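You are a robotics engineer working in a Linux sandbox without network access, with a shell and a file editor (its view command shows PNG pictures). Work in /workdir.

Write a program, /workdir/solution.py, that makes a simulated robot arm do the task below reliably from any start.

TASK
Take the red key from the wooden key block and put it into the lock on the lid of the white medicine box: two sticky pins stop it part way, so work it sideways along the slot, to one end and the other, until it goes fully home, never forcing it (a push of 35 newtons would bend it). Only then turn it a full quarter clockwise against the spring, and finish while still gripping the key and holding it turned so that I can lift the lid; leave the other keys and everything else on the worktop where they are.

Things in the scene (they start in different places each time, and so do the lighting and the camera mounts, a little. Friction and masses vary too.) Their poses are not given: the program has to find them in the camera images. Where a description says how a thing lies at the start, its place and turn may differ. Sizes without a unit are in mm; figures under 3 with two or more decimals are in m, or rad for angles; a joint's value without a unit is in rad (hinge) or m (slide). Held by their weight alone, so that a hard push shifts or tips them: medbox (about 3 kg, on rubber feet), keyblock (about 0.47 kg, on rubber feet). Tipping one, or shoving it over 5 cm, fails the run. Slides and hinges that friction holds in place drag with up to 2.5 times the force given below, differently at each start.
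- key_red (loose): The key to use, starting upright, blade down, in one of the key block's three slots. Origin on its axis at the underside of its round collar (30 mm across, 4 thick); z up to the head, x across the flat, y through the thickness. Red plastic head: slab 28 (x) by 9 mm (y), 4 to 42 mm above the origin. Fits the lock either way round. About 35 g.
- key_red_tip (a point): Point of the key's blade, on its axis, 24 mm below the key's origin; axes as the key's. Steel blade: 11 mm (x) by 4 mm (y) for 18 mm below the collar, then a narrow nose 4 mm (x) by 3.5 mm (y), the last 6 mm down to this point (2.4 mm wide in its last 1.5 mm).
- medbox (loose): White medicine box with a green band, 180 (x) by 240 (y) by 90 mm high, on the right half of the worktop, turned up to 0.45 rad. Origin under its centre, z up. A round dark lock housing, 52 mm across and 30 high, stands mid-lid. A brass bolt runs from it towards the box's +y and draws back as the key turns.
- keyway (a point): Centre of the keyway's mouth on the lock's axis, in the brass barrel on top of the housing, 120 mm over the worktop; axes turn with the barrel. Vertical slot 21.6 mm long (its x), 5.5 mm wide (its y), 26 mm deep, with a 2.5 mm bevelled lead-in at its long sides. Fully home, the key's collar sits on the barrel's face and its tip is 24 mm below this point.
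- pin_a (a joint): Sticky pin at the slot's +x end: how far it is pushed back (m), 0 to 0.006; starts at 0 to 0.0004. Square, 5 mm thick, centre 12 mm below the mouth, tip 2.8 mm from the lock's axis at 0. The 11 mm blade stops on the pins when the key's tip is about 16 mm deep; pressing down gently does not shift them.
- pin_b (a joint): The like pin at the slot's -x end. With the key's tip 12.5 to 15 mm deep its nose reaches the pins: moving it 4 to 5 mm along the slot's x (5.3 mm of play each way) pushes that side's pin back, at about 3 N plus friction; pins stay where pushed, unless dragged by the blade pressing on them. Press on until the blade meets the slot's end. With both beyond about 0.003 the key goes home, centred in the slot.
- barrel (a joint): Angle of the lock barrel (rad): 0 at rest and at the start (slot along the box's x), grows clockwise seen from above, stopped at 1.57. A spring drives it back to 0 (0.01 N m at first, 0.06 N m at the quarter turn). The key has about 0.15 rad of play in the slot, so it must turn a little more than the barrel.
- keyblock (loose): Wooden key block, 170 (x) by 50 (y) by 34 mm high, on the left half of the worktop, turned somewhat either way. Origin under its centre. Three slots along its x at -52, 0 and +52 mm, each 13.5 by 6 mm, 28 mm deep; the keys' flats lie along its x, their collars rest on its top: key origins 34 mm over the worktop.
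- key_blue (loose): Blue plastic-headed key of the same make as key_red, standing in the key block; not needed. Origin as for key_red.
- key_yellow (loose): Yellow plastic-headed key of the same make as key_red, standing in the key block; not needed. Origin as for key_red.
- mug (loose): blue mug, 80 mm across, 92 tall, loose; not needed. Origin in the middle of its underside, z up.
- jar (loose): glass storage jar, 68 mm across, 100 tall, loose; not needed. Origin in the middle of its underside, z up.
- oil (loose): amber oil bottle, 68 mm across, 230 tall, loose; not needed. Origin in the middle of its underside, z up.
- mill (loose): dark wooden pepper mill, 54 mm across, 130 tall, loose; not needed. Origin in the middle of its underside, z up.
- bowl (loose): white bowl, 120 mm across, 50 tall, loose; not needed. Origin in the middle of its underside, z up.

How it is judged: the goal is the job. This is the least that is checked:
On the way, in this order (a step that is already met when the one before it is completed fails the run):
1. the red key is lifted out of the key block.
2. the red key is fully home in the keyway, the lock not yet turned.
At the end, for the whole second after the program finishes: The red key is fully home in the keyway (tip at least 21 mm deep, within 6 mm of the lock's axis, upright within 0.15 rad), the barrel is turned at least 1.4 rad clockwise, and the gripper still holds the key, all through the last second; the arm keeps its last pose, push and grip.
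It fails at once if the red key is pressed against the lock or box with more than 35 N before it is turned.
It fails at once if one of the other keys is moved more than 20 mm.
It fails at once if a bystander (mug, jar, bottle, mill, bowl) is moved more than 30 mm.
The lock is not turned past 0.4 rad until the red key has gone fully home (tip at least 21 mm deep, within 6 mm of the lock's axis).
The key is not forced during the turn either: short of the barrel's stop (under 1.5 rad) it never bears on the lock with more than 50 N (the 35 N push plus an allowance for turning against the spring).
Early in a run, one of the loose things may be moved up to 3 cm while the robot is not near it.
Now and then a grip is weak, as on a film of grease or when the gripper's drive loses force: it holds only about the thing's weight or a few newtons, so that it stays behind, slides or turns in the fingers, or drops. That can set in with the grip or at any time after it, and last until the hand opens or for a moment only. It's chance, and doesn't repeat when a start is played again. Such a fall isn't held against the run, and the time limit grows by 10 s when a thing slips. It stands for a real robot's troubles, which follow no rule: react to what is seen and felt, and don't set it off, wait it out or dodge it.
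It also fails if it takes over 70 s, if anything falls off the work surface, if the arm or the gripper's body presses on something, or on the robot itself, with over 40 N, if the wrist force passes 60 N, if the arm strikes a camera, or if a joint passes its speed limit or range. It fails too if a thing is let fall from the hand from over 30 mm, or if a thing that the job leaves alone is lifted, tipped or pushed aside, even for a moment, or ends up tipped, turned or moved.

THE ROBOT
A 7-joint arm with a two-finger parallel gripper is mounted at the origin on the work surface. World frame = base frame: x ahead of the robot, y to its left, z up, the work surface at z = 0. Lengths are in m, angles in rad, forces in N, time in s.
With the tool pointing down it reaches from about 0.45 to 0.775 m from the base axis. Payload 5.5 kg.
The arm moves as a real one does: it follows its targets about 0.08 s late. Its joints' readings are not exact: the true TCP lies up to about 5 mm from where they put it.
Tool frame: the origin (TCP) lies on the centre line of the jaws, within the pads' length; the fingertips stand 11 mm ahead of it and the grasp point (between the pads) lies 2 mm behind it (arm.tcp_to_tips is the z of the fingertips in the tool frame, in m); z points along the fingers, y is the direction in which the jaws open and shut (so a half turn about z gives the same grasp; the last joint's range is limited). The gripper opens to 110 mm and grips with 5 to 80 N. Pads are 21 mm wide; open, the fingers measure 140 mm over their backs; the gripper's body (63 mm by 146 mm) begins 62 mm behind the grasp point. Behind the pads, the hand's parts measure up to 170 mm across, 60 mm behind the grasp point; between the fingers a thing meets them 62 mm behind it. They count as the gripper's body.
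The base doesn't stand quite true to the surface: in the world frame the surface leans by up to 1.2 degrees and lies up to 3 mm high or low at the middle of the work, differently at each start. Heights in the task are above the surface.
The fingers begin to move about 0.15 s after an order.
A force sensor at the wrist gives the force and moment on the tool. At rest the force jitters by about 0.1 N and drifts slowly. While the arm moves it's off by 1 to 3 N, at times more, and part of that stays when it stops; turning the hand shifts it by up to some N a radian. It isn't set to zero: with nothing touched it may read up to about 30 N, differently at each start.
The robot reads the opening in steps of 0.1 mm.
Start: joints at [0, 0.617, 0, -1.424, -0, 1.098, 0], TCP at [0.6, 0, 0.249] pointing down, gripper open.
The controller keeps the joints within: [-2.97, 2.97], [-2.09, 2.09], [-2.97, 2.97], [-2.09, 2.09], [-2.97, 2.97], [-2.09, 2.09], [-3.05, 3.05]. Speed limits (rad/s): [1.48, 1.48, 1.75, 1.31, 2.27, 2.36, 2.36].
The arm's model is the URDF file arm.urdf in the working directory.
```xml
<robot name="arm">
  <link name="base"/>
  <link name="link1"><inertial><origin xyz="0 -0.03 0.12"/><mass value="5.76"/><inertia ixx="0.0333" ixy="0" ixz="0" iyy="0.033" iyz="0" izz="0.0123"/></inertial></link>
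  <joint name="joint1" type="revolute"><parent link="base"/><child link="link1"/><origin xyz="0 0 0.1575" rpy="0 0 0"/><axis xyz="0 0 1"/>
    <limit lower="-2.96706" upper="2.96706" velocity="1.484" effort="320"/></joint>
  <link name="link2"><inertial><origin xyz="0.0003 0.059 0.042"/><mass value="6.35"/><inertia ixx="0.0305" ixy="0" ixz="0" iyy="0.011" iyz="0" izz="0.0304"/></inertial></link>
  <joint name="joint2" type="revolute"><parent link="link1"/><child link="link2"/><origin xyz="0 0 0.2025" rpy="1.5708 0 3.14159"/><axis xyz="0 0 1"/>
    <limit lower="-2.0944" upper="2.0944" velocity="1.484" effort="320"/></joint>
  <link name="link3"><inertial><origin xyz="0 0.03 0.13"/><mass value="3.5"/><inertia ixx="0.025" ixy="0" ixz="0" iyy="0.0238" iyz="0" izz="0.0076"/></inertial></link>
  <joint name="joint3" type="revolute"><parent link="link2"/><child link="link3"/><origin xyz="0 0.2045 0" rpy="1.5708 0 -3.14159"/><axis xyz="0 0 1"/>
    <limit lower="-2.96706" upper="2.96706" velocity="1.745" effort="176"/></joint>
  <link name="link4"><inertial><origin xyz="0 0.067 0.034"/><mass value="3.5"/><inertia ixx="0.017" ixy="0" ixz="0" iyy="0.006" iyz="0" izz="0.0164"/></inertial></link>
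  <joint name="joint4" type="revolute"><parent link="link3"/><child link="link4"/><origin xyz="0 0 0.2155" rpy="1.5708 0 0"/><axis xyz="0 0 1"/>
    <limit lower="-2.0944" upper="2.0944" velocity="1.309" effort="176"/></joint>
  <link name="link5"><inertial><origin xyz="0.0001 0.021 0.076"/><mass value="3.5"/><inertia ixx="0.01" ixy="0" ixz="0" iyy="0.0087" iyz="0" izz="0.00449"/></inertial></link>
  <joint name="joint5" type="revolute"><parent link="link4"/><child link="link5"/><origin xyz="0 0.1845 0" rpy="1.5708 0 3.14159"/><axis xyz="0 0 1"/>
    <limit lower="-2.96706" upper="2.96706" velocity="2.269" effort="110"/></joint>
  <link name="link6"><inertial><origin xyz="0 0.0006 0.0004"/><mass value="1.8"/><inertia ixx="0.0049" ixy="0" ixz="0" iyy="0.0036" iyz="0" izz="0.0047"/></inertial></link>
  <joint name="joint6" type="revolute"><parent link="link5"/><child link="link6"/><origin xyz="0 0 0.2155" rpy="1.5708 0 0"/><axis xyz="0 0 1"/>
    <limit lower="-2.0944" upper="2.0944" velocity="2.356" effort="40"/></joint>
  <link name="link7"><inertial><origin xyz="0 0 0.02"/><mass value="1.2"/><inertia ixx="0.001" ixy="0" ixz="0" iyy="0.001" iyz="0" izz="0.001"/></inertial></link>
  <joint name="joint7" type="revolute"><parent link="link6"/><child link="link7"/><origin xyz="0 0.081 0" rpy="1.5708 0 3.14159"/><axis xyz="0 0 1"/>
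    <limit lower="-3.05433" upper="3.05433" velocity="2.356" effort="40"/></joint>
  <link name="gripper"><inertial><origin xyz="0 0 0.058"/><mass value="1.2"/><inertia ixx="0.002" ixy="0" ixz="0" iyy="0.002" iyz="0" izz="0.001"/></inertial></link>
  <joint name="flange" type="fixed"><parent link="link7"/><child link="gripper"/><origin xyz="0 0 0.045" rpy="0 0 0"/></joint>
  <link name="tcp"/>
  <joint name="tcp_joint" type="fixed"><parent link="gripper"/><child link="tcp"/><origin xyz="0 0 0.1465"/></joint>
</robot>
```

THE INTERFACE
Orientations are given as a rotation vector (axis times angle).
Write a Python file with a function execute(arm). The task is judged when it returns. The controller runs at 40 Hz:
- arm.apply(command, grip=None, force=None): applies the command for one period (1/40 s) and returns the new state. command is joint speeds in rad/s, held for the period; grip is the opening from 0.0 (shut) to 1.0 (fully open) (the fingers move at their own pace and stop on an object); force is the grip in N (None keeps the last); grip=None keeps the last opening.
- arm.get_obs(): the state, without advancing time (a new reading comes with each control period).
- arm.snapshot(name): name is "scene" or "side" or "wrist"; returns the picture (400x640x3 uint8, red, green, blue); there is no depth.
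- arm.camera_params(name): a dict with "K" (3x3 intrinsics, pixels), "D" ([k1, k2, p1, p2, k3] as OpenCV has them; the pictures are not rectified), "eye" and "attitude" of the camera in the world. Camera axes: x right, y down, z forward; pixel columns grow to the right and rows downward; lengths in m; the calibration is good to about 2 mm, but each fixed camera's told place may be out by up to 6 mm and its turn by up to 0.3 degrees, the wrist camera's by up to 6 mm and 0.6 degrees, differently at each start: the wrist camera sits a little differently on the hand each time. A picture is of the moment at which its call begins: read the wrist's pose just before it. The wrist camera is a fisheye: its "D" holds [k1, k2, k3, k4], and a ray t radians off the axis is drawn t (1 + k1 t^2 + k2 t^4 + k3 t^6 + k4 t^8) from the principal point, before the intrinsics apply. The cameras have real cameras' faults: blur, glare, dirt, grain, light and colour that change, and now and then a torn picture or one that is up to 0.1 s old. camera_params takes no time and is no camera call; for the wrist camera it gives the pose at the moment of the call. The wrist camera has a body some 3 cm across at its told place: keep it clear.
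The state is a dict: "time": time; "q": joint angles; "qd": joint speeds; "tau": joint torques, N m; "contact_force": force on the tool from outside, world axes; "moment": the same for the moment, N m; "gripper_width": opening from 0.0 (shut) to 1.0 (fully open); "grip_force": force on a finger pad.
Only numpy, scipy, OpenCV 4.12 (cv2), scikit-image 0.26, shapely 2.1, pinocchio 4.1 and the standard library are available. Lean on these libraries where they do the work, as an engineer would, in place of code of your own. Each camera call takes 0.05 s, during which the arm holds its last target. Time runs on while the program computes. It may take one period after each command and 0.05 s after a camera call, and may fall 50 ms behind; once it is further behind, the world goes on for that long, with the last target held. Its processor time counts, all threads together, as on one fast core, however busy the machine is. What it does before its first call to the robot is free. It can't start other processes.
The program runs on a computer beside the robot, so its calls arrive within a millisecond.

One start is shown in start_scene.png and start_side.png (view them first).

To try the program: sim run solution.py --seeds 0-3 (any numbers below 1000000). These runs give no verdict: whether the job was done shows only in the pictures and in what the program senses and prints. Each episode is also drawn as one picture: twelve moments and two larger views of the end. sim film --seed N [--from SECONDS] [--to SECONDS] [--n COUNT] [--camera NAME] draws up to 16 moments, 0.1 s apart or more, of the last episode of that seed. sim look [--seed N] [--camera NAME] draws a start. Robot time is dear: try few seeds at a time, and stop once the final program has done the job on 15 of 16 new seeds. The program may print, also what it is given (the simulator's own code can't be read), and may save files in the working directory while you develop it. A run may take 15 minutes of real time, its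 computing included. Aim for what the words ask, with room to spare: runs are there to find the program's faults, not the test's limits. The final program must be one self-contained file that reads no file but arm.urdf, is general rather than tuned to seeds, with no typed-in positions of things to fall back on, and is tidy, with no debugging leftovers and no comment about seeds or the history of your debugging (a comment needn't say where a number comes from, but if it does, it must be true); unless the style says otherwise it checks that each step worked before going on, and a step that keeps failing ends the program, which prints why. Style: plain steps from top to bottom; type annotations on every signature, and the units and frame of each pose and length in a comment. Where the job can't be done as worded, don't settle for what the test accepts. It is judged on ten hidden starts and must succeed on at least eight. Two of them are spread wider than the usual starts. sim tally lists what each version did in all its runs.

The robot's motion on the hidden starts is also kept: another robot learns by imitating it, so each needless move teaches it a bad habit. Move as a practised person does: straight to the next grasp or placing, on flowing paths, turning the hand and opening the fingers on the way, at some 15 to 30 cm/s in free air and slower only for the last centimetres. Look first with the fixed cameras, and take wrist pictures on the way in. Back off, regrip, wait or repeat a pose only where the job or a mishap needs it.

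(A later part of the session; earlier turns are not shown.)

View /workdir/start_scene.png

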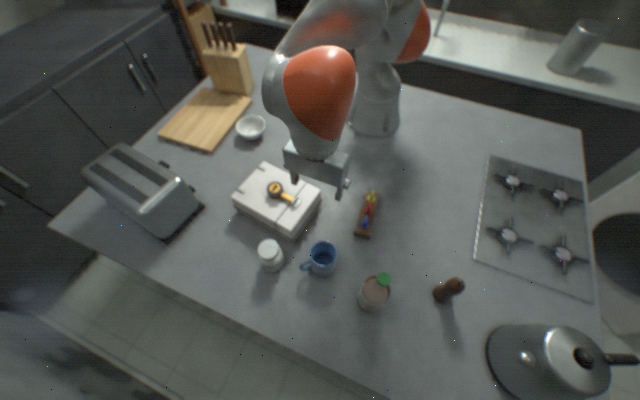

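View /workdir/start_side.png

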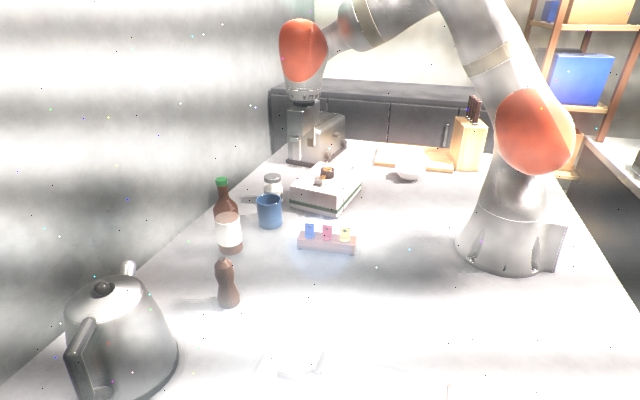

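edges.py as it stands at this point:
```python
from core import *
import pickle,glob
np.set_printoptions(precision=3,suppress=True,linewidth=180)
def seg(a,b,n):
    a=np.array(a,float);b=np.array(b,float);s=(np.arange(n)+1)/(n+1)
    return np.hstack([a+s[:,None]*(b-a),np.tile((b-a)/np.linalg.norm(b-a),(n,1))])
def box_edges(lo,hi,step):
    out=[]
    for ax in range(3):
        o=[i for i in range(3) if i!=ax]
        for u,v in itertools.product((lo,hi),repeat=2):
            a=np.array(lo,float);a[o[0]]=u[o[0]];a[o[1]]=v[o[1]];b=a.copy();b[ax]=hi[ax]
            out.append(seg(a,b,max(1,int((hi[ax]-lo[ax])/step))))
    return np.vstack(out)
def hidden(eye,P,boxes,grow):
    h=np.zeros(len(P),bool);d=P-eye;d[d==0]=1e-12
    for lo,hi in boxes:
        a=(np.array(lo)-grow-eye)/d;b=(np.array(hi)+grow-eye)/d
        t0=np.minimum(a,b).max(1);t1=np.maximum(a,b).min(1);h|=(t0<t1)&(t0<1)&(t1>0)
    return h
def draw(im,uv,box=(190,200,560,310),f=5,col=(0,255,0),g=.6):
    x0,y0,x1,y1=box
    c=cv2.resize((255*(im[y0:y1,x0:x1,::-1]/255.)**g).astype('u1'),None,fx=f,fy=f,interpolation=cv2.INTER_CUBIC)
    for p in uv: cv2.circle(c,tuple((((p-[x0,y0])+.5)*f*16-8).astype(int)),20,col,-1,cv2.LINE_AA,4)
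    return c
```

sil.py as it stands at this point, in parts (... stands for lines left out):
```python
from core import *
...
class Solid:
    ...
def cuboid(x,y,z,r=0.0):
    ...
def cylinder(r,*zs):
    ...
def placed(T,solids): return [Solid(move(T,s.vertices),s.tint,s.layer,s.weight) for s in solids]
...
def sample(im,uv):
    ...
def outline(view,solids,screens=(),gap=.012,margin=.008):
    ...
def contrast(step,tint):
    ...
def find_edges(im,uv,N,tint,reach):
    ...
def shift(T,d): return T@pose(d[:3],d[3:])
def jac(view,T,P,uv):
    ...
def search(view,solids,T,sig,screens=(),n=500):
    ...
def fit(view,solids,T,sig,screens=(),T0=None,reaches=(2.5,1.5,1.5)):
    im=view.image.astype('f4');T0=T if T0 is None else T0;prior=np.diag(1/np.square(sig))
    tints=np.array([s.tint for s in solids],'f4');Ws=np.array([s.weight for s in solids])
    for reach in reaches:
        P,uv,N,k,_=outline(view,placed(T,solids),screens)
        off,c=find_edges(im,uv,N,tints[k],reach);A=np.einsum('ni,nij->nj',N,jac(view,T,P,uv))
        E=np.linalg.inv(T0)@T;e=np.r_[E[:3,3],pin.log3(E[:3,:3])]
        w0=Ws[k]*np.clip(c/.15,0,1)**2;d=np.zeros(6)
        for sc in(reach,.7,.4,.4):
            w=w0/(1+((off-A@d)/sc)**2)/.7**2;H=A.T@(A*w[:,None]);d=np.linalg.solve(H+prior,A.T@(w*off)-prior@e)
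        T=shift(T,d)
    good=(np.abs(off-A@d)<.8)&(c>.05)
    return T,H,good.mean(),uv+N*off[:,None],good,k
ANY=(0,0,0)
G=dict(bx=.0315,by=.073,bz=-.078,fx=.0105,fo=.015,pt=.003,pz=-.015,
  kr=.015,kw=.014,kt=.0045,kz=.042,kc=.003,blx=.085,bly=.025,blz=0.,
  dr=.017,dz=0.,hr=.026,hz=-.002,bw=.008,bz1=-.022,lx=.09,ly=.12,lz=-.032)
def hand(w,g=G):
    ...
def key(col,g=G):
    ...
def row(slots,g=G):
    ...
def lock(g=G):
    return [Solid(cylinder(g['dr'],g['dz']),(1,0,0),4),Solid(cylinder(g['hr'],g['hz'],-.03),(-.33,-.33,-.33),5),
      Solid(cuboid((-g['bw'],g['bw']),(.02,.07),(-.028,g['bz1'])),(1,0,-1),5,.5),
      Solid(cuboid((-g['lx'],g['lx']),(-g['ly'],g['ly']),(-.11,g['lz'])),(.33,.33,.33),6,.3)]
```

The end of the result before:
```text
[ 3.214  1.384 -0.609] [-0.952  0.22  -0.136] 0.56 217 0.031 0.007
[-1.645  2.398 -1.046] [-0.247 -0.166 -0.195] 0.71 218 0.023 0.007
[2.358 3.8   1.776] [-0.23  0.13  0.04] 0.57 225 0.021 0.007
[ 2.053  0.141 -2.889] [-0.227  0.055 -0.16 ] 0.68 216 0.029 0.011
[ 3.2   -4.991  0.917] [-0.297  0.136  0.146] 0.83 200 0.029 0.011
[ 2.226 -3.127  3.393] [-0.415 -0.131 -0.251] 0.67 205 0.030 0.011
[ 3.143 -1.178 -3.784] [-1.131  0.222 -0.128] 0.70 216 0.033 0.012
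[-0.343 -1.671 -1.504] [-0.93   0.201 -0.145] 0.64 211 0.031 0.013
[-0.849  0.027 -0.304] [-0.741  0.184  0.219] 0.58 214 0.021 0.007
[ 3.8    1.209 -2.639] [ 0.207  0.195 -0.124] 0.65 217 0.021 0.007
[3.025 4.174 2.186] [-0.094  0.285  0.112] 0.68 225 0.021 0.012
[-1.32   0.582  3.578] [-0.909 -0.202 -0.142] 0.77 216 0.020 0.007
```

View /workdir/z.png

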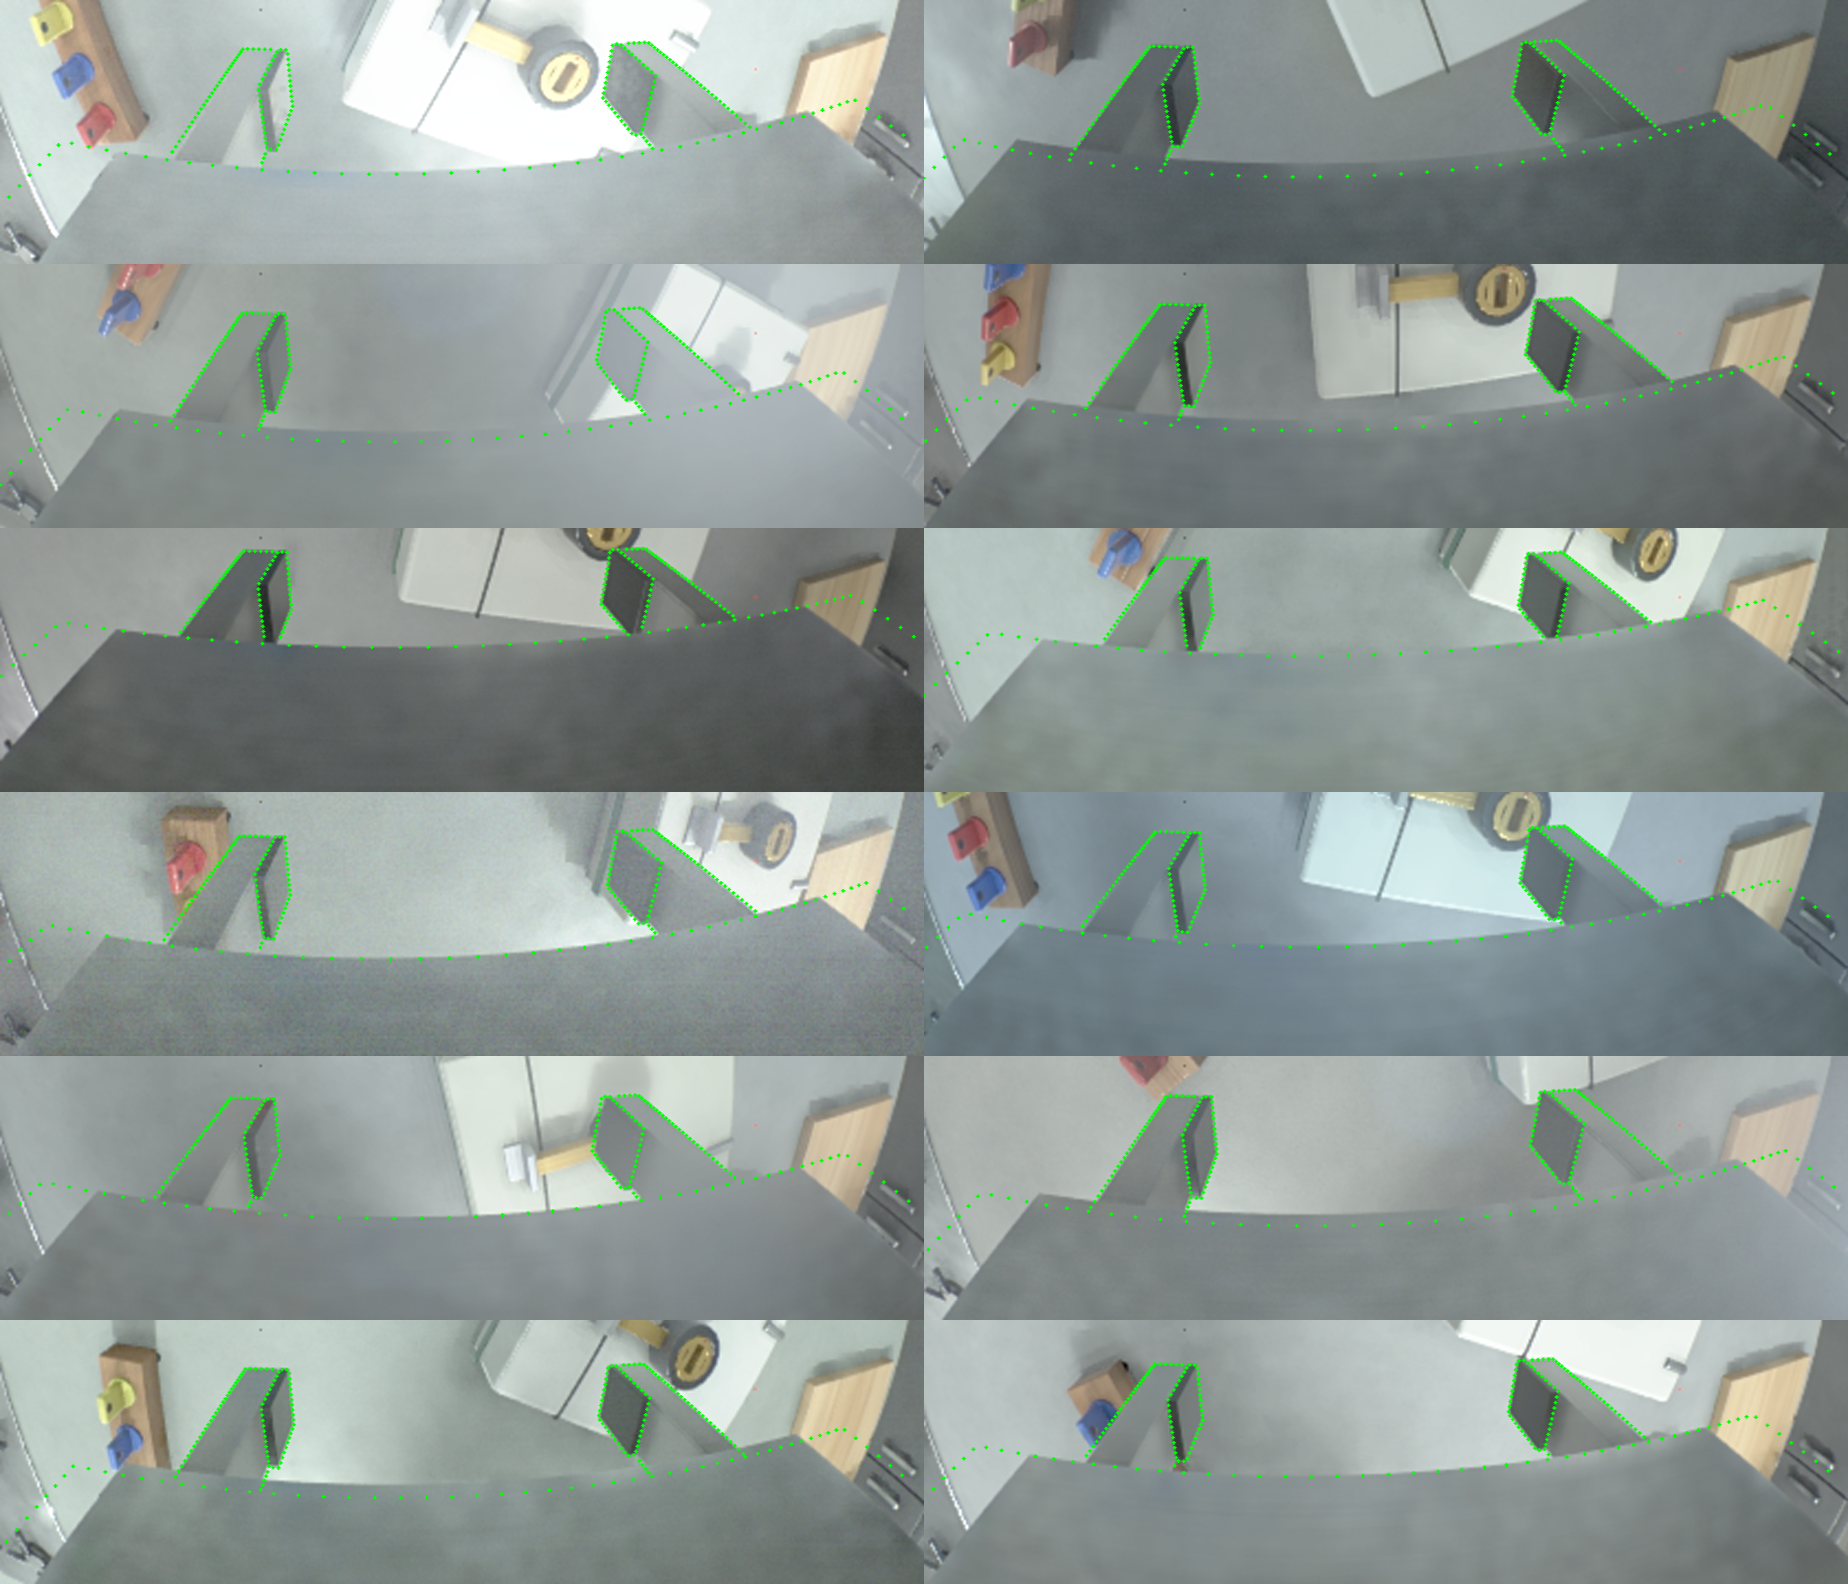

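```bash
cd /workdir; cat > ba.py <<'E'
from sil import *
from edges import draw
import pickle,glob,time,copy
np.set_printoptions(precision=2,suppress=True,linewidth=200)
g=dict(G);g.update(bx=.0215,bz=-.064)
names=[n for n in g if n not in('dz','blz')]
sc=[]
for f in sorted(glob.glob('d/start_*.pkl')):
    r=pickle.load(open(f,'rb'));sc.append(dict(pics=[('wrist','start',r['wrist'][0],im,r['obs']) for im in r['wrist'][1][:1]]))
for f in sorted(glob.glob('d/rec_*')):
    log,pics,K,L,sl=pickle.load(open(f,'rb'));sc.append(dict(pics=[p for p in pics if p[0]=='wrist' and 'mv' not in p[1]],K=K,L=L,sl=sl))
def view(s,p):
    v=mkview(p[2],p[3],'wrist');v.pose=v.pose@s['C'];return v
def model(s,p,what,g):
    if what=='H': return placed(fk(p[4]['q']),hand(p[4]['gripper_width']*.11,g))
    return placed(s[what],row(s['sl'],g) if what=='K' else lock(g))
for s in sc:
    p=s['pics'][0];s['C']=np.eye(4);v=view(s,p);S=placed(np.linalg.inv(v.pose),model(s,p,'H',g));v.pose=np.eye(4);sig=[.0035]*3+[.006]*3
    T=search(v,S,np.eye(4),sig,n=2000);T=fit(v,S,T,sig,T0=np.eye(4))[0];s['C']=np.linalg.inv(T)
    for w,tag in(('K','key'),('L','lock')):
        if w in s:
            p=[p for p in s['pics'] if p[1]==tag][0];v=view(s,p);S=row(s['sl'],g) if w=='K' else lock(g);H=model(s,p,'H',g)
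            sig=[.008,.008,.005,.01,.01,.1];T=search(v,S,s[w],sig,H,n=2000);s[w]=fit(v,S,T,sig,H)[0]
for it in range(8):
    n=len(names)+18*len(sc);Hs=np.zeros((n,n));b=np.zeros(n);ims=[];st={}
    for si,s in enumerate(sc):
        o=len(names)+18*si
        for pi,p in enumerate(s['pics']):
            v=view(s,p);im=v.image.astype('f4');alluv=[]
            for w in ['H']+{'key':['K'],'lock':['L'],'start':[]}[p[1]]:
                if w=='H' and p[4]['gripper_width']<.4: continue
                S=model(s,p,w,g);P,uv,N,k,bl=outline(v,S,model(s,p,'H',g) if w!='H' else ())
                off,c=find_edges(im,uv,N,np.array([x.tint for x in S],'f4')[k],3 if it<4 else 1.5);alluv.append(uv)
                A=np.zeros((len(P),n));A[:,o:o+6]=-np.einsum('ni,nij->nj',N,jac(v,v.pose,P,uv))
                if w!='H': j=o+(6 if w=='K' else 12);A[:,j:j+6]=np.einsum('ni,nij->nj',N,jac(v,s[w],P,uv))
                a_,b_,f_=bl[:,0].astype(int),bl[:,1].astype(int),bl[:,2:]
                base=np.cumsum([0]+[len(x.vertices) for x in S])[k]
                for j,nm in enumerate(names):
                    g2=dict(g);g2[nm]+=1e-5;V=np.vstack([x.vertices for x in model(s,p,w,g2)])
                    A[:,j]=((v.project(V[base+a_]*(1-f_)+V[base+b_]*f_)-uv)*N).sum(1)/1e-5
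                wt=np.clip(c/.15,0,1)**2/(1+(off/(1.5 if it<4 else .5))**2)
                Hs+=A.T@(A*wt[:,None]);b+=A.T@(wt*off)
                for kk in set(k): st.setdefault((w,kk),[]).extend(off[(k==kk)&(c>.1)])
            if si in(13,14) and pi in(1,5,7,9,11,13): ims.append(draw(v.image,np.vstack(alluv) ,(260,130,470,300),3,g=.8))
        for j,sg in enumerate([.004]*3+[.006]*3): Hs[o+j,o+j]+=1/sg**2;b[o+j]-=np.r_[s['C'][:3,3],pin.log3(s['C'][:3,:3])][j]/sg**2
    d=np.linalg.solve(Hs+np.eye(n)/.01**2,b)
    for j,nm in enumerate(names): g[nm]+=d[j]
    for si,s in enumerate(sc):
        o=len(names)+18*si
        for j,w in enumerate('CKL'):
            if w in s: s[w]=shift(s[w],d[o+6*j:o+6*j+6])
print({k:round(float(v)*1e3,2) for k,v in g.items()})
for k,v in st.items(): print(k,len(v),'%.2f %.2f'%(np.median(v),1.48*np.median(np.abs(v-np.median(v)))))
for s in sc: print(*[(w,s[w][:3,3]*1e3,np.degrees(pin.log3(s[w][:3,:3]) if w=='C' else s[w][:2,2])) for w in 'CKL' if w in s])
cv2.imwrite('z.png',np.vstack([np.hstack(ims[i:i+3]) for i in range(0,12,3)]))
pickle.dump((g,sc),open('d/ba.pkl','wb'))
E
python3 ba.py
```

View /workdir/z.png

```text
{'bx': 24.26, 'by': 70.08, 'bz': -66.38, 'fx': 10.42, 'fo': 14.21, 'pt': 2.65, 'pz': -15.65, 'kr': 14.89, 'kw': 13.46, 'kt': 4.12, 'kz': 42.13, 'kc': 2.66, 'blx': 84.58, 'bly': 24.78, 'blz': 0.0, 'dr': 16.79, 'dz': 0.0, 'hr': 25.42, 'hz': -1.51, 'bw': 5.84, 'bz1': -11.77, 'lx': 89.1, 'ly': 119.33, 'lz': -35.04}
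('H', np.int64(0)) 2310 -0.01 0.13
('H', np.int64(1)) 1942 -0.06 0.27
('H', np.int64(2)) 1216 -0.00 0.22
('H', np.int64(3)) 1975 -0.04 0.18
('H', np.int64(4)) 1419 0.00 0.11
('K', np.int64(0)) 342 -0.08 0.49
('K', np.int64(1)) 782 0.06 0.26
('K', np.int64(2)) 208 -0.02 0.29
('K', np.int64(3)) 540 -0.06 0.26
('K', np.int64(4)) 176 0.12 0.21
('K', np.int64(5)) 546 -0.01 0.18
('K', np.int64(6)) 2071 -0.01 0.19
('L', np.int64(0)) 1256 -0.01 0.23
('L', np.int64(1)) 1486 -0.00 0.30
('L', np.int64(2)) 1082 0.06 0.78
('L', np.int64(3)) 2830 0.01 0.38
('C', array([-4.08, -3.13,  1.91]), array([0.19, 0.18, 0.36]))
('C', array([ 2.22, -1.8 ,  1.3 ]), array([0.3 , 0.01, 0.24]))
('C', array([-2.03, -3.75, -0.74]), array([ 0.08, -0.29, -0.2 ]))
('C', array([-2.26,  0.22,  3.57]), array([0.21, 0.11, 0.16]))
('C', array([-3.01,  4.84, -0.28]), array([ 0.05, -0.16, -0.17]))
('C', array([-1.94,  3.06, -2.95]), array([0.25, 0.07, 0.33]))
('C', array([-3.52, -0.73,  5.22]), array([0.23, 0.  , 0.25]))
('C', array([0.21, 0.58, 2.51]), array([ 0.4 , -0.11,  0.25]))
('C', array([ 0.47, -1.14,  2.08]), array([ 0.22, -0.15, -0.3 ]))
('C', array([-3.84, -0.97,  2.88]), array([-0.24, -0.16,  0.04]))
('C', array([-2.44, -3.41, -2.02]), array([ 0.23, -0.45, -0.13]))
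('C', array([ 1.39, -2.24, -2.41]), array([0.07, 0.25, 0.2 ]))
('C', array([-2.58,  0.28,  3.73]), array([0.21, 0.25, 0.1 ])) ('K', array([509.24, 300.48,  33.35]), array([-1.74, -0.26])) ('L', array([ 587.8 , -106.08,  118.32]), array([-0.66, -0.26]))
('C', array([ 2.21, -1.92,  1.4 ]), array([0.2 , 0.05, 0.23])) ('K', array([523.52, 261.83,  34.12]), array([0.84, 0.25])) ('L', array([ 656.64, -109.64,  118.27]), array([1.13, 0.15]))
('C', array([-2.32, -3.69, -0.7 ]), array([ 0.11, -0.19, -0.29])) ('K', array([562.46, 220.63,  35.89]), array([-0.03, -0.4 ])) ('L', array([ 471.9 , -267.81,  115.56]), array([ 0.44, -0.62]))
('C', array([-1.45,  3.04, -3.21]), array([ 0.31, -0.1 ,  0.41])) ('K', array([627.3 , 115.88,  36.24]), array([ 1.35, -0.54])) ('L', array([ 580.01, -242.04,  122.9 ]), array([1.5 , 0.07]))
```

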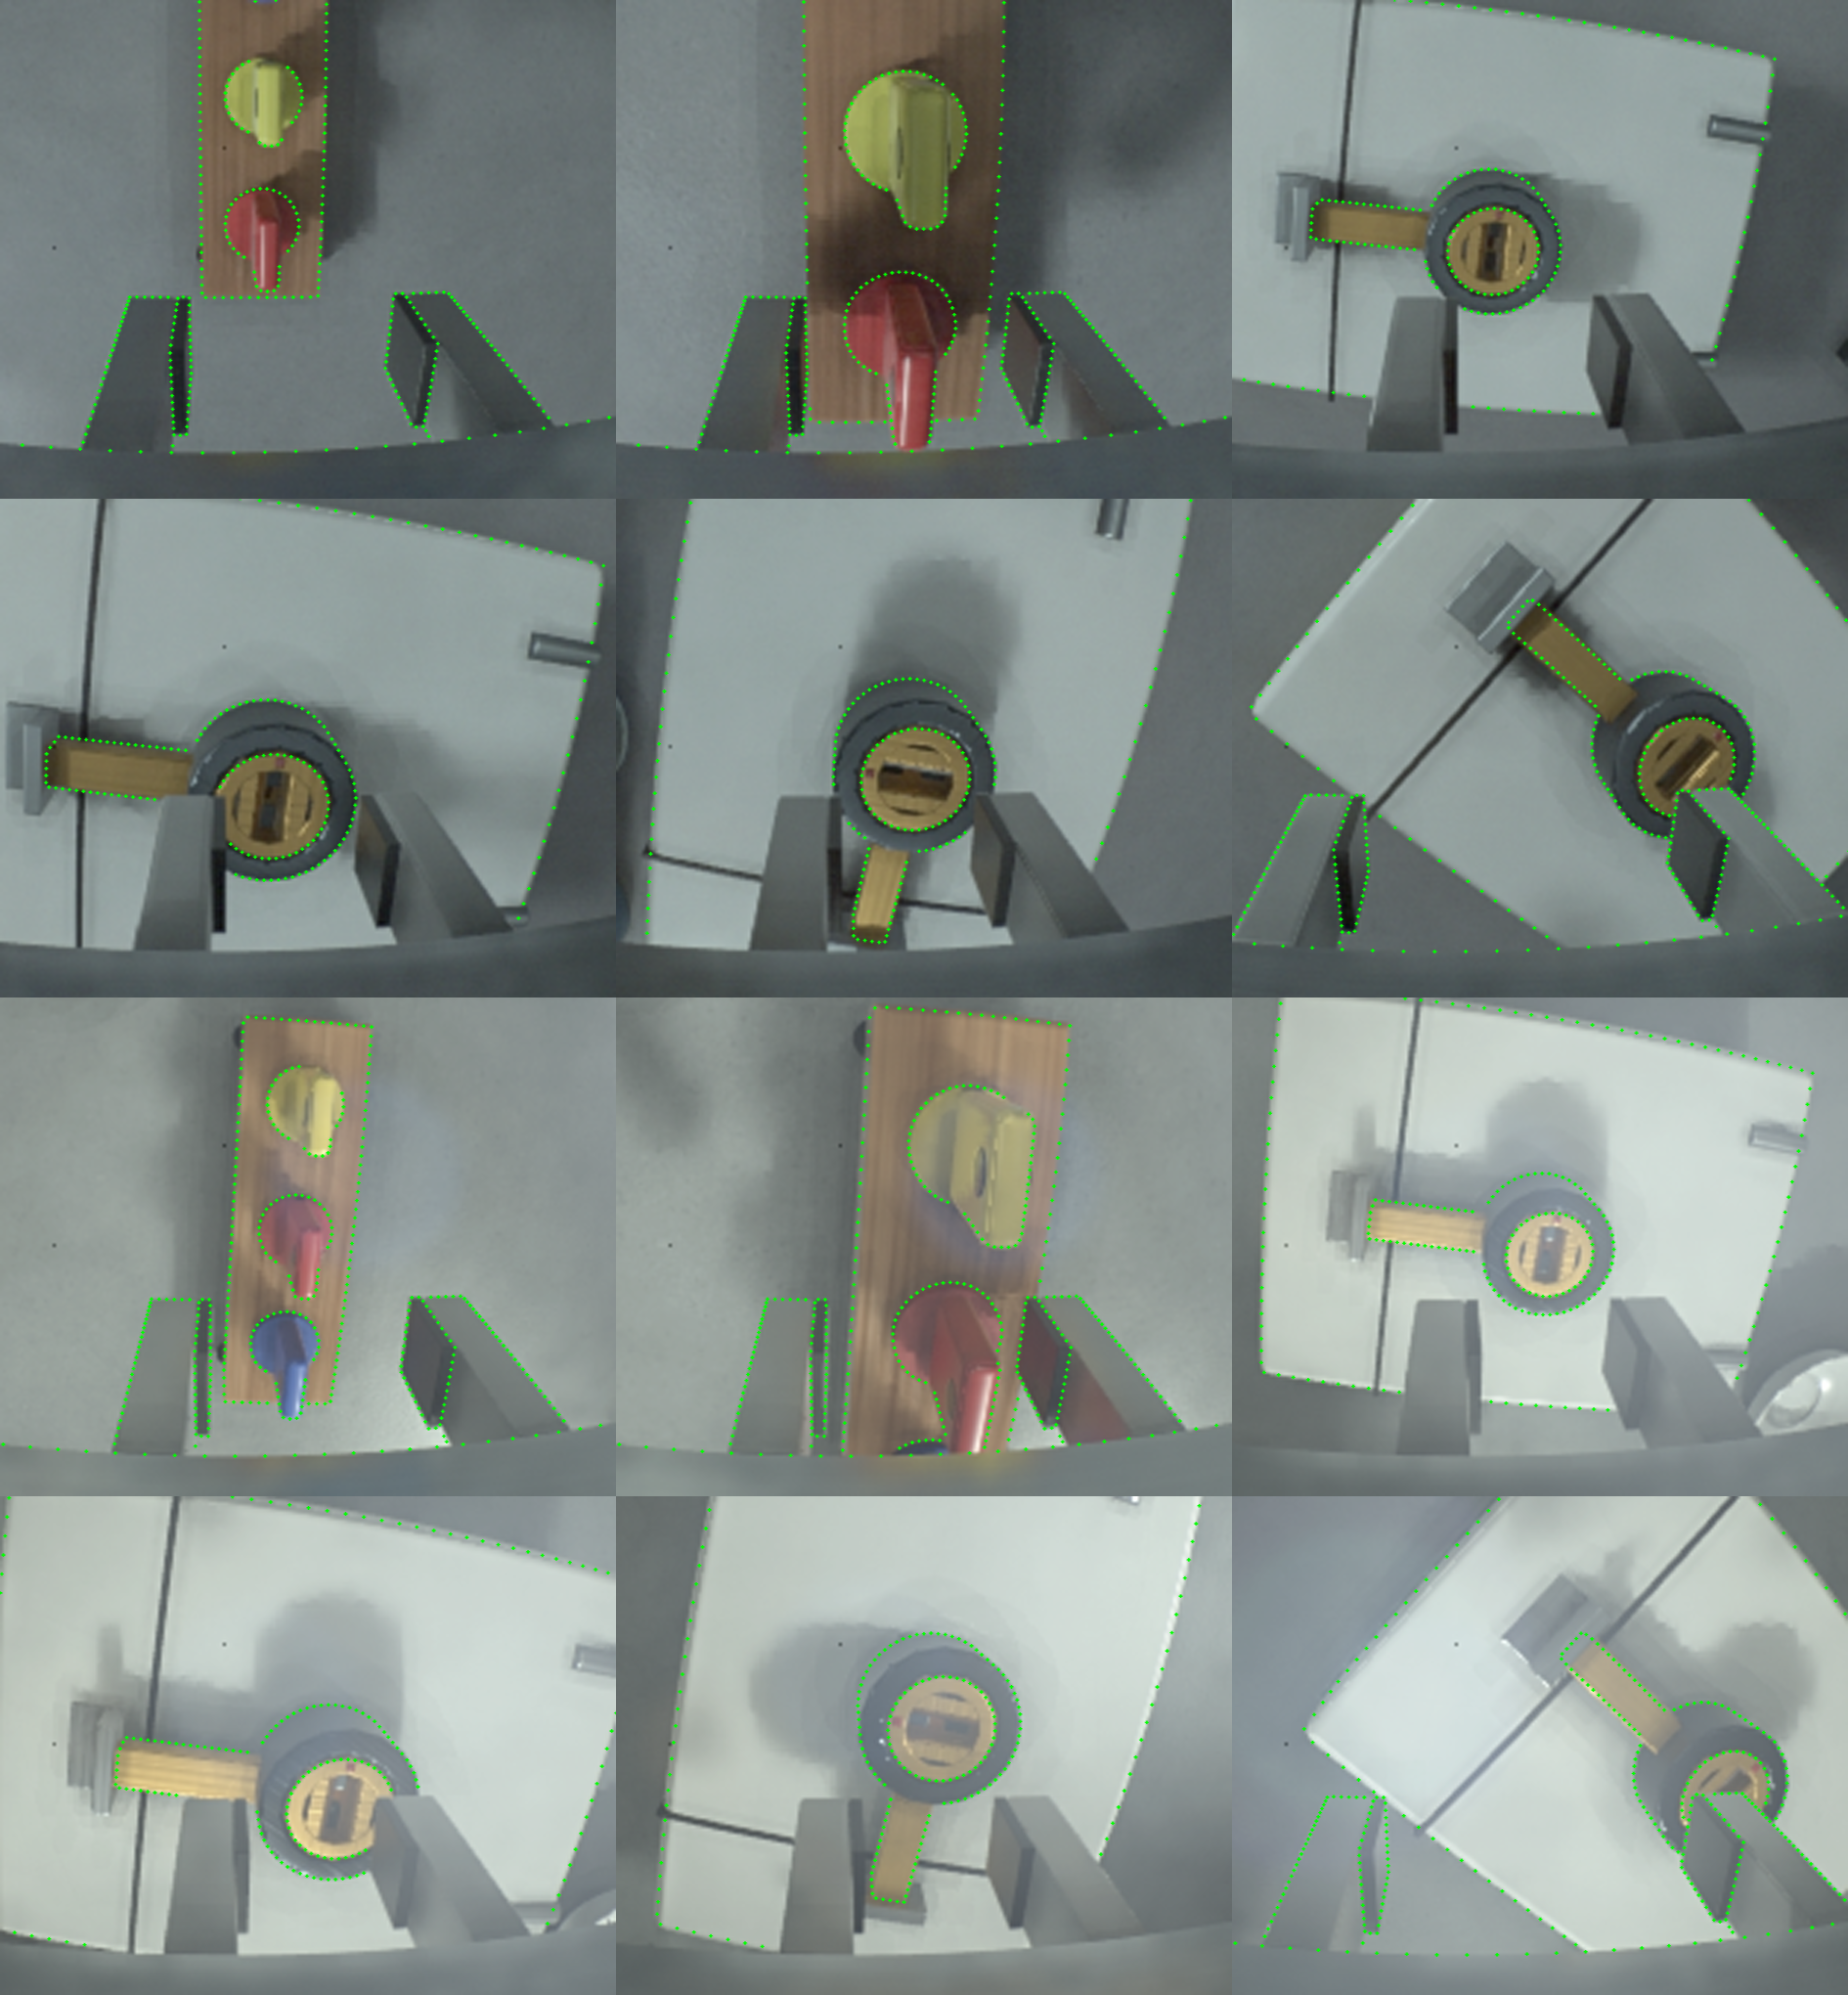

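```bash
cd /workdir; python3 - <<'E'
s=open('sil.py').read()
s=s.replace("bw=.008,bz1=-.022,lx=.09,ly=.12,lz=-.032)","bw=.008,bz1=-.014,bz0=-.02,be=.069,lx=.09,ly=.12,lz=-.03,lr=.005,hb=-.03)")
s=s.replace("(.02,.07),(-.028,g['bz1'])","(.02,g['be']),(g['bz0'],g['bz1'])").replace("(-.11,g['lz']))","(-.11,g['lz']),g['lr'])").replace("g['hz'],-.03","g['hz'],g['hb']")
open('sil.py','w').write(s)
s=open('ba.py').read().replace("('dz','blz')","('dz','blz','lz')").replace('range(8)','range(10)')
open('ba.py','w').write(s)
E
python3 ba.py | grep -v "^('C.*)$" ; cat > t5.py <<'E'
from sil import *
import pickle,glob,time
np.set_printoptions(precision=2,suppress=True,linewidth=200)
g,sc=pickle.load(open('d/ba.pkl','rb'))
for s,f in zip(sc[12:],sorted(glob.glob('d/rec_*'))):
    log,pics,K,L,sl=pickle.load(open(f,'rb'));print(f)
    for p in pics:
        if p[0]!='wrist':continue
        v=mkview(p[2],p[3],'wrist');T=fk(p[4]['q']);H=placed(T,hand(p[4]['gripper_width']*.11,g))
        if p[1] in('start','keymv'):
            u=mkview(p[2],p[3],'wrist');S=placed(np.linalg.inv(u.pose),H);u.pose=np.eye(4);sig=[.0035]*3+[.006]*3
            C=fit(u,S,search(u,S,np.eye(4),sig),sig,T0=np.eye(4));E=C[0]@s['C'];print('      cam',E[:3,3]*1e3,np.degrees(pin.log3(E[:3,:3])),'tcp',(move(E,move(np.linalg.inv(v.pose),T[:3,3]))-move(np.linalg.inv(v.pose),T[:3,3]))*1e3,'%.2f'%C[2])
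        v.pose=v.pose@s['C'];w='L' if 'lock' in p[1] else 'K';S=lock(g) if w=='L' else row(sl,g)
        sig=[.01,.01,.005,.008,.008,.1];T0=L if w=='L' else K
        t=time.time();T1=search(v,S,T0,sig,H);r=fit(v,S,T1,sig,H,T0);E=np.linalg.inv(s[w])@r[0]
        print(p[1],'d=%.0f qd=%.2f'%(1e3*np.linalg.norm(v.pose[:3,3]-T0[:3,3]),np.abs(p[4]['qd']).max()),E[:3,3]*1e3,np.degrees(pin.log3(E[:3,:3])),'%.2f %d %.3f'%(r[2],len(r[3]),time.time()-t))
E
python3 t5.py
```

```text
{'bx': 24.31, 'by': 70.12, 'bz': -66.41, 'fx': 10.45, 'fo': 14.24, 'pt': 2.68, 'pz': -15.6, 'kr': 14.89, 'kw': 13.51, 'kt': 4.14, 'kz': 41.98, 'kc': 2.67, 'blx': 84.6, 'bly': 24.79, 'blz': 0.0, 'dr': 16.83, 'dz': 0.0, 'hr': 25.44, 'hz': -1.27, 'bw': 6.7, 'bz1': -14.13, 'bz0': -22.75, 'be': 72.11, 'lx': 89.83, 'ly': 119.77, 'lz': -30.0, 'lr': 6.79, 'hb': -29.74}
('H', np.int64(0)) 2309 -0.01 0.13
('H', np.int64(1)) 1934 -0.07 0.27
('H', np.int64(2)) 1234 -0.01 0.22
('H', np.int64(3)) 1976 -0.05 0.18
('H', np.int64(4)) 1418 -0.00 0.11
('K', np.int64(0)) 341 -0.09 0.50
('K', np.int64(1)) 780 0.06 0.25
('K', np.int64(2)) 208 -0.02 0.30
('K', np.int64(3)) 537 -0.06 0.25
('K', np.int64(4)) 176 0.09 0.24
('K', np.int64(5)) 546 -0.02 0.18
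('K', np.int64(6)) 2077 -0.01 0.19
('L', np.int64(0)) 1260 -0.00 0.20
('L', np.int64(1)) 1489 -0.01 0.28
('L', np.int64(2)) 1088 0.00 0.29
('L', np.int64(3)) 2861 -0.00 0.29
d/rec_516_296.pkl
      cam [-0.41  0.12  0.16] [ 0.03  0.17 -0.08] tcp [0.06 0.01 0.12] 0.93
start d=461 qd=0.00 [-0.52  0.71 -1.75] [-0.82  1.16  0.24] 0.91 127 0.030
      cam [ 0.22 -0.05  0.24] [-0.07 -0.04 -0.02] tcp [0.14 0.12 0.22] 0.95
keymv d=435 qd=0.60 [-0.58 -0.04 -1.3 ] [-0.8   1.24  0.58] 0.92 131 0.030
      cam [-0.33 -0.    0.  ] [-0.    0.14 -0.19] tcp [ 0.13 -0.06 -0.05] 0.87
keymv d=361 qd=1.06 [-0.09 -0.95  0.13] [-0.68  1.25  0.34] 0.91 156 0.034
      cam [-0.2  -0.06 -0.1 ] [-0.02  0.06 -0.14] tcp [ 0.01 -0.07 -0.13] 0.94
keymv d=292 qd=0.91 [-0.86 -0.49 -1.64] [-0.2   1.32  0.86] 0.88 148 0.033
key d=254 qd=0.00 [-0.25 -0.28 -0.4 ] [-0.47  0.91  0.01] 0.95 219 0.037
key d=254 qd=0.00 [-0.26 -0.28 -0.36] [-0.45  0.91  0.01] 0.95 218 0.040
      cam [-0.35  0.09  0.06] [ 0.    0.13 -0.09] tcp [0.02 0.05 0.02] 0.93
keymv d=235 qd=0.23 [-0.2  -0.2   0.54] [-0.49  1.03  0.03] 0.91 225 0.041
key d=197 qd=0.00 [-0.07 -0.1   0.41] [-0.5   0.82  0.  ] 0.93 197 0.041
key d=197 qd=0.00 [-0.06 -0.11  0.39] [-0.5   0.82  0.01] 0.94 197 0.041
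      cam [-0.16  0.09 -0.02] [ 0.04  0.05 -0.02] tcp [-0.01 -0.01 -0.01] 0.93
keymv d=190 qd=0.14 [-0.08 -0.06  0.99] [-0.42  1.04  0.06] 0.94 196 0.041
key d=168 qd=0.00 [-0.12  0.02  0.38] [-0.3   0.51 -0.13] 0.95 186 0.040
key d=168 qd=0.00 [-0.12 -0.01  0.33] [-0.29  0.5  -0.09] 0.95 186 0.041
lockmv d=364 qd=1.03 [0.5  0.66 1.96] [-0.28  0.59  0.1 ] 0.73 199 0.032
lockmv d=293 qd=1.19 [-0.88 -4.3  -2.76] [-0.74  1.02  0.46] 0.76 214 0.038
lockmv d=243 qd=0.94 [-0.4  -0.3  -0.72] [-0.22  0.57 -0.31] 0.83 224 0.040
lockmv d=227 qd=0.42 [ 0.06  0.19 -0.25] [-0.12  0.42 -0.17] 0.91 235 0.041
lock d=225 qd=0.00 [0.23 0.06 0.11] [-0.08  0.27  0.06] 0.89 231 0.042
lock d=225 qd=0.00 [0.23 0.06 0.11] [-0.08  0.27  0.07] 0.88 231 0.040
lock d=178 qd=0.00 [0.31 0.15 0.36] [-0.12  0.22  0.08] 0.89 219 0.043
lock d=178 qd=0.00 [0.31 0.15 0.37] [-0.12  0.21  0.09] 0.88 219 0.042
lock d=188 qd=0.00 [0.04 0.02 0.02] [ 0.11  0.2  -0.1 ] 0.86 216 0.042
lock d=188 qd=0.00 [ 0.06 -0.01  0.06] [ 0.12  0.2  -0.09] 0.86 216 0.042
lock d=204 qd=0.00 [-0.03 -0.05 -0.02] [-0.26  0.31  0.11] 0.91 217 0.040
lock d=204 qd=0.00 [-0.04 -0.05 -0.03] [-0.26  0.3   0.11] 0.91 217 0.040
d/rec_528_260.pkl
      cam [ 0.02 -0.1   0.09] [-0.07  0.03 -0.01] tcp [0.09 0.08 0.04] 0.97
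start d=441 qd=0.00 [1.62 0.52 0.12] [ 0.31 -0.51 -0.36] 0.93 135 0.033
      cam [ 0.44 -0.    0.29] [-0.02 -0.09  0.09] tcp [0.17 0.09 0.31] 0.92
keymv d=418 qd=0.50 [ 1.14  0.36 -0.15] [ 0.3  -0.48 -0.06] 0.96 142 0.032
      cam [ 0.47 -0.18  0.03] [-0.09 -0.13  0.04] tcp [0.13 0.06 0.02] 0.95
keymv d=353 qd=0.89 [-0.12  0.62 -2.31] [ 0.28 -0.49  0.49] 0.92 184 0.035
      cam [ 0.63 -0.1  -0.14] [ 0.   -0.23  0.07] tcp [ 0.03 -0.09 -0.07] 0.91
keymv d=291 qd=0.77 [-0.34  0.24 -2.05] [ 0.27 -0.45  0.43] 0.98 183 0.036
key d=256 qd=0.00 [ 0.03 -0.01 -0.37] [ 0.16 -0.32  0.02] 1.00 221 0.037
key d=256 qd=0.00 [ 0.04 -0.02 -0.5 ] [ 0.15 -0.32  0.03] 1.00 221 0.032
      cam [ 0.11 -0.    0.06] [-0.02 -0.02  0.03] tcp [0.04 0.05 0.06] 0.97
keymv d=237 qd=0.24 [-0.04 -0.06 -4.46] [ 0.11 -0.19  0.06] 0.99 229 0.035
key d=199 qd=0.00 [ 0.02  0.03 -0.12] [ 0.11 -0.06  0.  ] 0.99 264 0.038
key d=199 qd=0.00 [ 0.04  0.05 -0.19] [ 0.07 -0.08 -0.01] 0.99 265 0.038
      cam [0.14 0.01 0.01] [-0.   -0.04  0.05] tcp [0.01 0.03 0.02] 0.97
keymv d=192 qd=0.14 [-0.06  0.01 -0.23] [0.12 0.01 0.02] 0.99 273 0.039
key d=170 qd=0.00 [-0.04  0.03  0.11] [ 0.14 -0.05  0.03] 0.97 285 0.047
key d=170 qd=0.00 [-0.04  0.    0.1 ] [ 0.12 -0.07  0.04] 0.96 285 0.059
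lockmv d=351 qd=1.17 [0.13 0.23 1.7 ] [-0.43 -0.25  0.38] 0.77 202 0.031
lockmv d=287 qd=1.20 [-1.61 -2.41 -1.68] [-0.75 -0.73  0.38] 0.78 216 0.032
lockmv d=244 qd=1.19 [-0.75  0.01 -0.56] [-0.58 -0.39  0.22] 0.88 225 0.032
lockmv d=229 qd=0.48 [-0.39 -6.25 -0.18] [-0.21 -0.32  0.85] 0.91 229 0.035
lock d=227 qd=0.00 [-0.08 -0.07 -0.21] [-0.03 -0.27  0.14] 0.95 232 0.037
lock d=227 qd=0.00 [-0.08 -0.06 -0.21] [-0.03 -0.27  0.16] 0.95 232 0.034
lock d=181 qd=0.00 [ 0.01 -0.08  0.01] [-0.04 -0.15 -0.04] 0.96 223 0.036
lock d=181 qd=0.00 [ 0.01 -0.08  0.01] [-0.04 -0.14 -0.03] 0.95 223 0.035
lock d=190 qd=0.00 [-0.02  0.23 -0.14] [-0.5  -0.24  0.1 ] 0.86 219 0.037
lock d=190 qd=0.00 [-0.01  0.22 -0.11] [-0.49 -0.25  0.1 ] 0.87 219 0.035
lock d=204 qd=0.00 [-0.17  0.12  0.09] [-0.18 -0.34 -0.  ] 0.95 221 0.041
lock d=204 qd=0.00 [-0.17  0.12  0.09] [-0.18 -0.33 -0.  ] 0.95 221 0.041
d/rec_572_224.pkl
      cam [-0.42  0.07  0.07] [ 0.03  0.13 -0.14] tcp [-0.02 -0.04  0.04] 0.86
start d=409 qd=0.00 [ 0.21  1.11 -0.86] [ 0.01 -0.26 -0.19] 0.90 154 0.024
      cam [ 0.22 -0.08 -0.16] [-0.02 -0.1  -0.06] tcp [ 0.01 -0.05 -0.14] 0.79
keymv d=391 qd=0.62 [-1.2   1.42 -2.44] [ 0.28 -0.19  0.3 ] 0.92 161 0.026
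      cam [-0.08 -0.13 -0.13] [-0.05 -0.01 -0.2 ] tcp [ 0.   -0.08 -0.16] 0.79
keymv d=341 qd=1.07 [-0.28  0.46 -1.22] [ 0.24 -0.17  0.58] 0.92 184 0.029
      cam [ 0.26 -0.18 -0.35] [-0.05 -0.15 -0.11] tcp [-0.05 -0.11 -0.32] 0.84
keymv d=290 qd=0.91 [-0.11 -0.01 -0.42] [-0.17 -0.13  0.39] 0.92 148 0.025
key d=258 qd=0.00 [ 0.02 -0.12 -0.45] [ 0.   -0.02 -0.03] 0.99 218 0.038
key d=258 qd=0.00 [-0.01 -0.14 -0.48] [ 0.   -0.02 -0.02] 0.99 218 0.038
      cam [-0.07  0.05 -0.06] [ 0.01  0.   -0.03] tcp [-0.05  0.01 -0.06] 0.89
keymv d=239 qd=0.23 [-0.03 -0.    0.31] [ 0.11  0.11 -0.02] 0.99 230 0.033
key d=202 qd=0.00 [0.03 0.13 0.18] [-0.01  0.18 -0.12] 0.98 209 0.034
key d=202 qd=0.00 [0.04 0.13 0.21] [ 0.01  0.25 -0.13] 0.98 208 0.040
      cam [ 0.05  0.03 -0.1 ] [ 0.01 -0.04 -0.  ] tcp [-0.05  0.01 -0.09] 0.89
keymv d=195 qd=0.14 [0.02 0.16 0.52] [-0.07  0.17 -0.01] 0.96 205 0.032
key d=172 qd=0.00 [0.02 0.11 0.52] [-0.16 -0.07 -0.05] 0.85 200 0.031
key d=172 qd=0.00 [0.01 0.07 0.46] [-0.2  -0.08 -0.03] 0.84 200 0.031
lockmv d=424 qd=0.90 [0.08 1.86 2.73] [-0.39 -0.12  0.1 ] 0.69 183 0.023
lockmv d=326 qd=1.15 [-0.17  0.9   1.52] [-0.46 -0.05  0.05] 0.76 205 0.028
lockmv d=255 qd=0.92 [-0.78 -0.99 -1.63] [-0.67  0.17  0.3 ] 0.83 225 0.031
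lockmv d=232 qd=0.41 [-0.11  0.29 -0.03] [-0.21 -0.27  0.06] 0.85 224 0.033
lock d=230 qd=0.00 [ 0.08  0.   -0.01] [-0.12 -0.2   0.12] 0.87 235 0.033
lock d=230 qd=0.00 [ 0.07 -0.   -0.03] [-0.11 -0.2   0.11] 0.88 235 0.032
lock d=183 qd=0.00 [0.07 0.03 0.19] [ 0.01 -0.38  0.04] 0.90 216 0.033
lock d=183 qd=0.00 [0.07 0.03 0.19] [ 0.01 -0.38  0.04] 0.90 216 0.034
lock d=192 qd=0.00 [-0.04  0.1   0.07] [-0.04 -0.09 -0.03] 0.89 239 0.032
lock d=192 qd=0.00 [-0.04  0.1   0.09] [-0.03 -0.09 -0.03] 0.89 239 0.031
lock d=208 qd=0.00 [-0.02 -0.06 -0.22] [-0.41 -0.    0.2 ] 0.92 201 0.032
lock d=208 qd=0.00 [-0.03 -0.07 -0.22] [-0.41 -0.01  0.2 ] 0.92 201 0.038
d/rec_628_116.pkl
      cam [ 0.17  0.01 -0.14] [ 0.03 -0.05  0.  ] tcp [ 0.04 -0.06 -0.11] 0.87
start d=360 qd=0.00 [-0.59  0.6  -2.08] [ 0.25 -1.02 -0.02] 0.88 163 0.035
      cam [ 0.48 -0.05  0.02] [-0.04 -0.16  0.05] tcp [0.07 0.05 0.05] 0.85
keymv d=349 qd=0.49 [-0.55  0.62 -1.64] [ 0.24 -1.06  0.18] 0.90 170 0.035
      cam [ 0.52 -0.09 -0.15] [-0.05 -0.18  0.07] tcp [ 0.05  0.05 -0.12] 0.84
keymv d=317 qd=0.85 [-0.14  0.05  0.08] [ 0.23 -1.02  0.39] 0.92 177 0.034
      cam [ 0.69 -0.07 -0.28] [ 0.01 -0.25  0.11] tcp [ 0.01 -0.05 -0.19] 0.90
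keymv d=284 qd=0.72 [ 0.12 -0.1   0.23] [ 0.3  -1.18  0.44] 0.87 112 0.030
key d=261 qd=0.00 [ 0.02 -0.08 -0.14] [ 0.31 -1.07  0.05] 0.82 158 0.031
key d=261 qd=0.00 [-0.05 -0.07 -0.09] [ 0.28 -1.02  0.05] 0.82 157 0.026
      cam [ 0.53 -0.02 -0.32] [ 0.02 -0.22  0.11] tcp [-0.07 -0.03 -0.23] 0.92
keymv d=242 qd=0.22 [0.18 0.01 0.55] [ 0.36 -1.03  0.03] 0.93 150 0.034
key d=203 qd=0.00 [0.27 0.04 0.4 ] [ 0.26 -1.11  0.17] 0.91 122 0.034
key d=203 qd=0.00 [0.2  0.02 0.27] [ 0.27 -1.13  0.19] 0.89 121 0.034
      cam [ 0.4   0.03 -0.31] [ 0.04 -0.17  0.11] tcp [-0.08 -0.03 -0.23] 0.87
keymv d=196 qd=0.13 [0.15 0.1  0.34] [ 0.23 -1.16  0.11] 0.92 120 0.035
key d=174 qd=0.00 [-0.04  0.05 -0.34] [-0.3  -1.29  0.19] 0.91 98 0.033
key d=174 qd=0.00 [-0.02  0.03 -0.35] [-0.25 -1.29  0.3 ] 0.90 98 0.031
lockmv d=346 qd=0.69 [-0.18  2.25  3.33] [ 0.42 -0.59 -0.28] 0.72 205 0.040
lockmv d=285 qd=0.82 [-0.41 -4.06 -2.83] [-0.22 -0.65  0.06] 0.68 219 0.047
lockmv d=244 qd=0.64 [-0.53 -1.16 -1.76] [ 0.1  -0.17 -0.  ] 0.81 233 0.048
lockmv d=233 qd=0.29 [-0.19 -0.12 -0.46] [ 0.13 -0.54 -0.22] 0.85 238 0.047
lock d=232 qd=0.00 [ 0.   -0.11 -0.01] [ 0.21 -0.65  0.1 ] 0.86 235 0.048
lock d=232 qd=0.00 [ 0.   -0.11 -0.03] [ 0.21 -0.65  0.08] 0.86 235 0.048
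lock d=185 qd=0.00 [ 0.01 -0.03  0.17] [ 0.18 -0.84  0.01] 0.89 223 0.046
lock d=185 qd=0.00 [ 0.01 -0.03  0.17] [ 0.19 -0.83  0.02] 0.89 223 0.046
lock d=194 qd=0.00 [-0.08 -0.09  0.23] [ 0.4  -0.34 -0.23] 0.87 185 0.044
lock d=194 qd=0.00 [-0.08 -0.09  0.24] [ 0.39 -0.34 -0.23] 0.86 185 0.044
lock d=209 qd=0.00 [-0.04 -0.38 -0.42] [ 0.28 -0.37  0.31] 0.93 217 0.045
lock d=209 qd=0.00 [-0.04 -0.39 -0.41] [ 0.29 -0.38  0.31] 0.93 217 0.046
```

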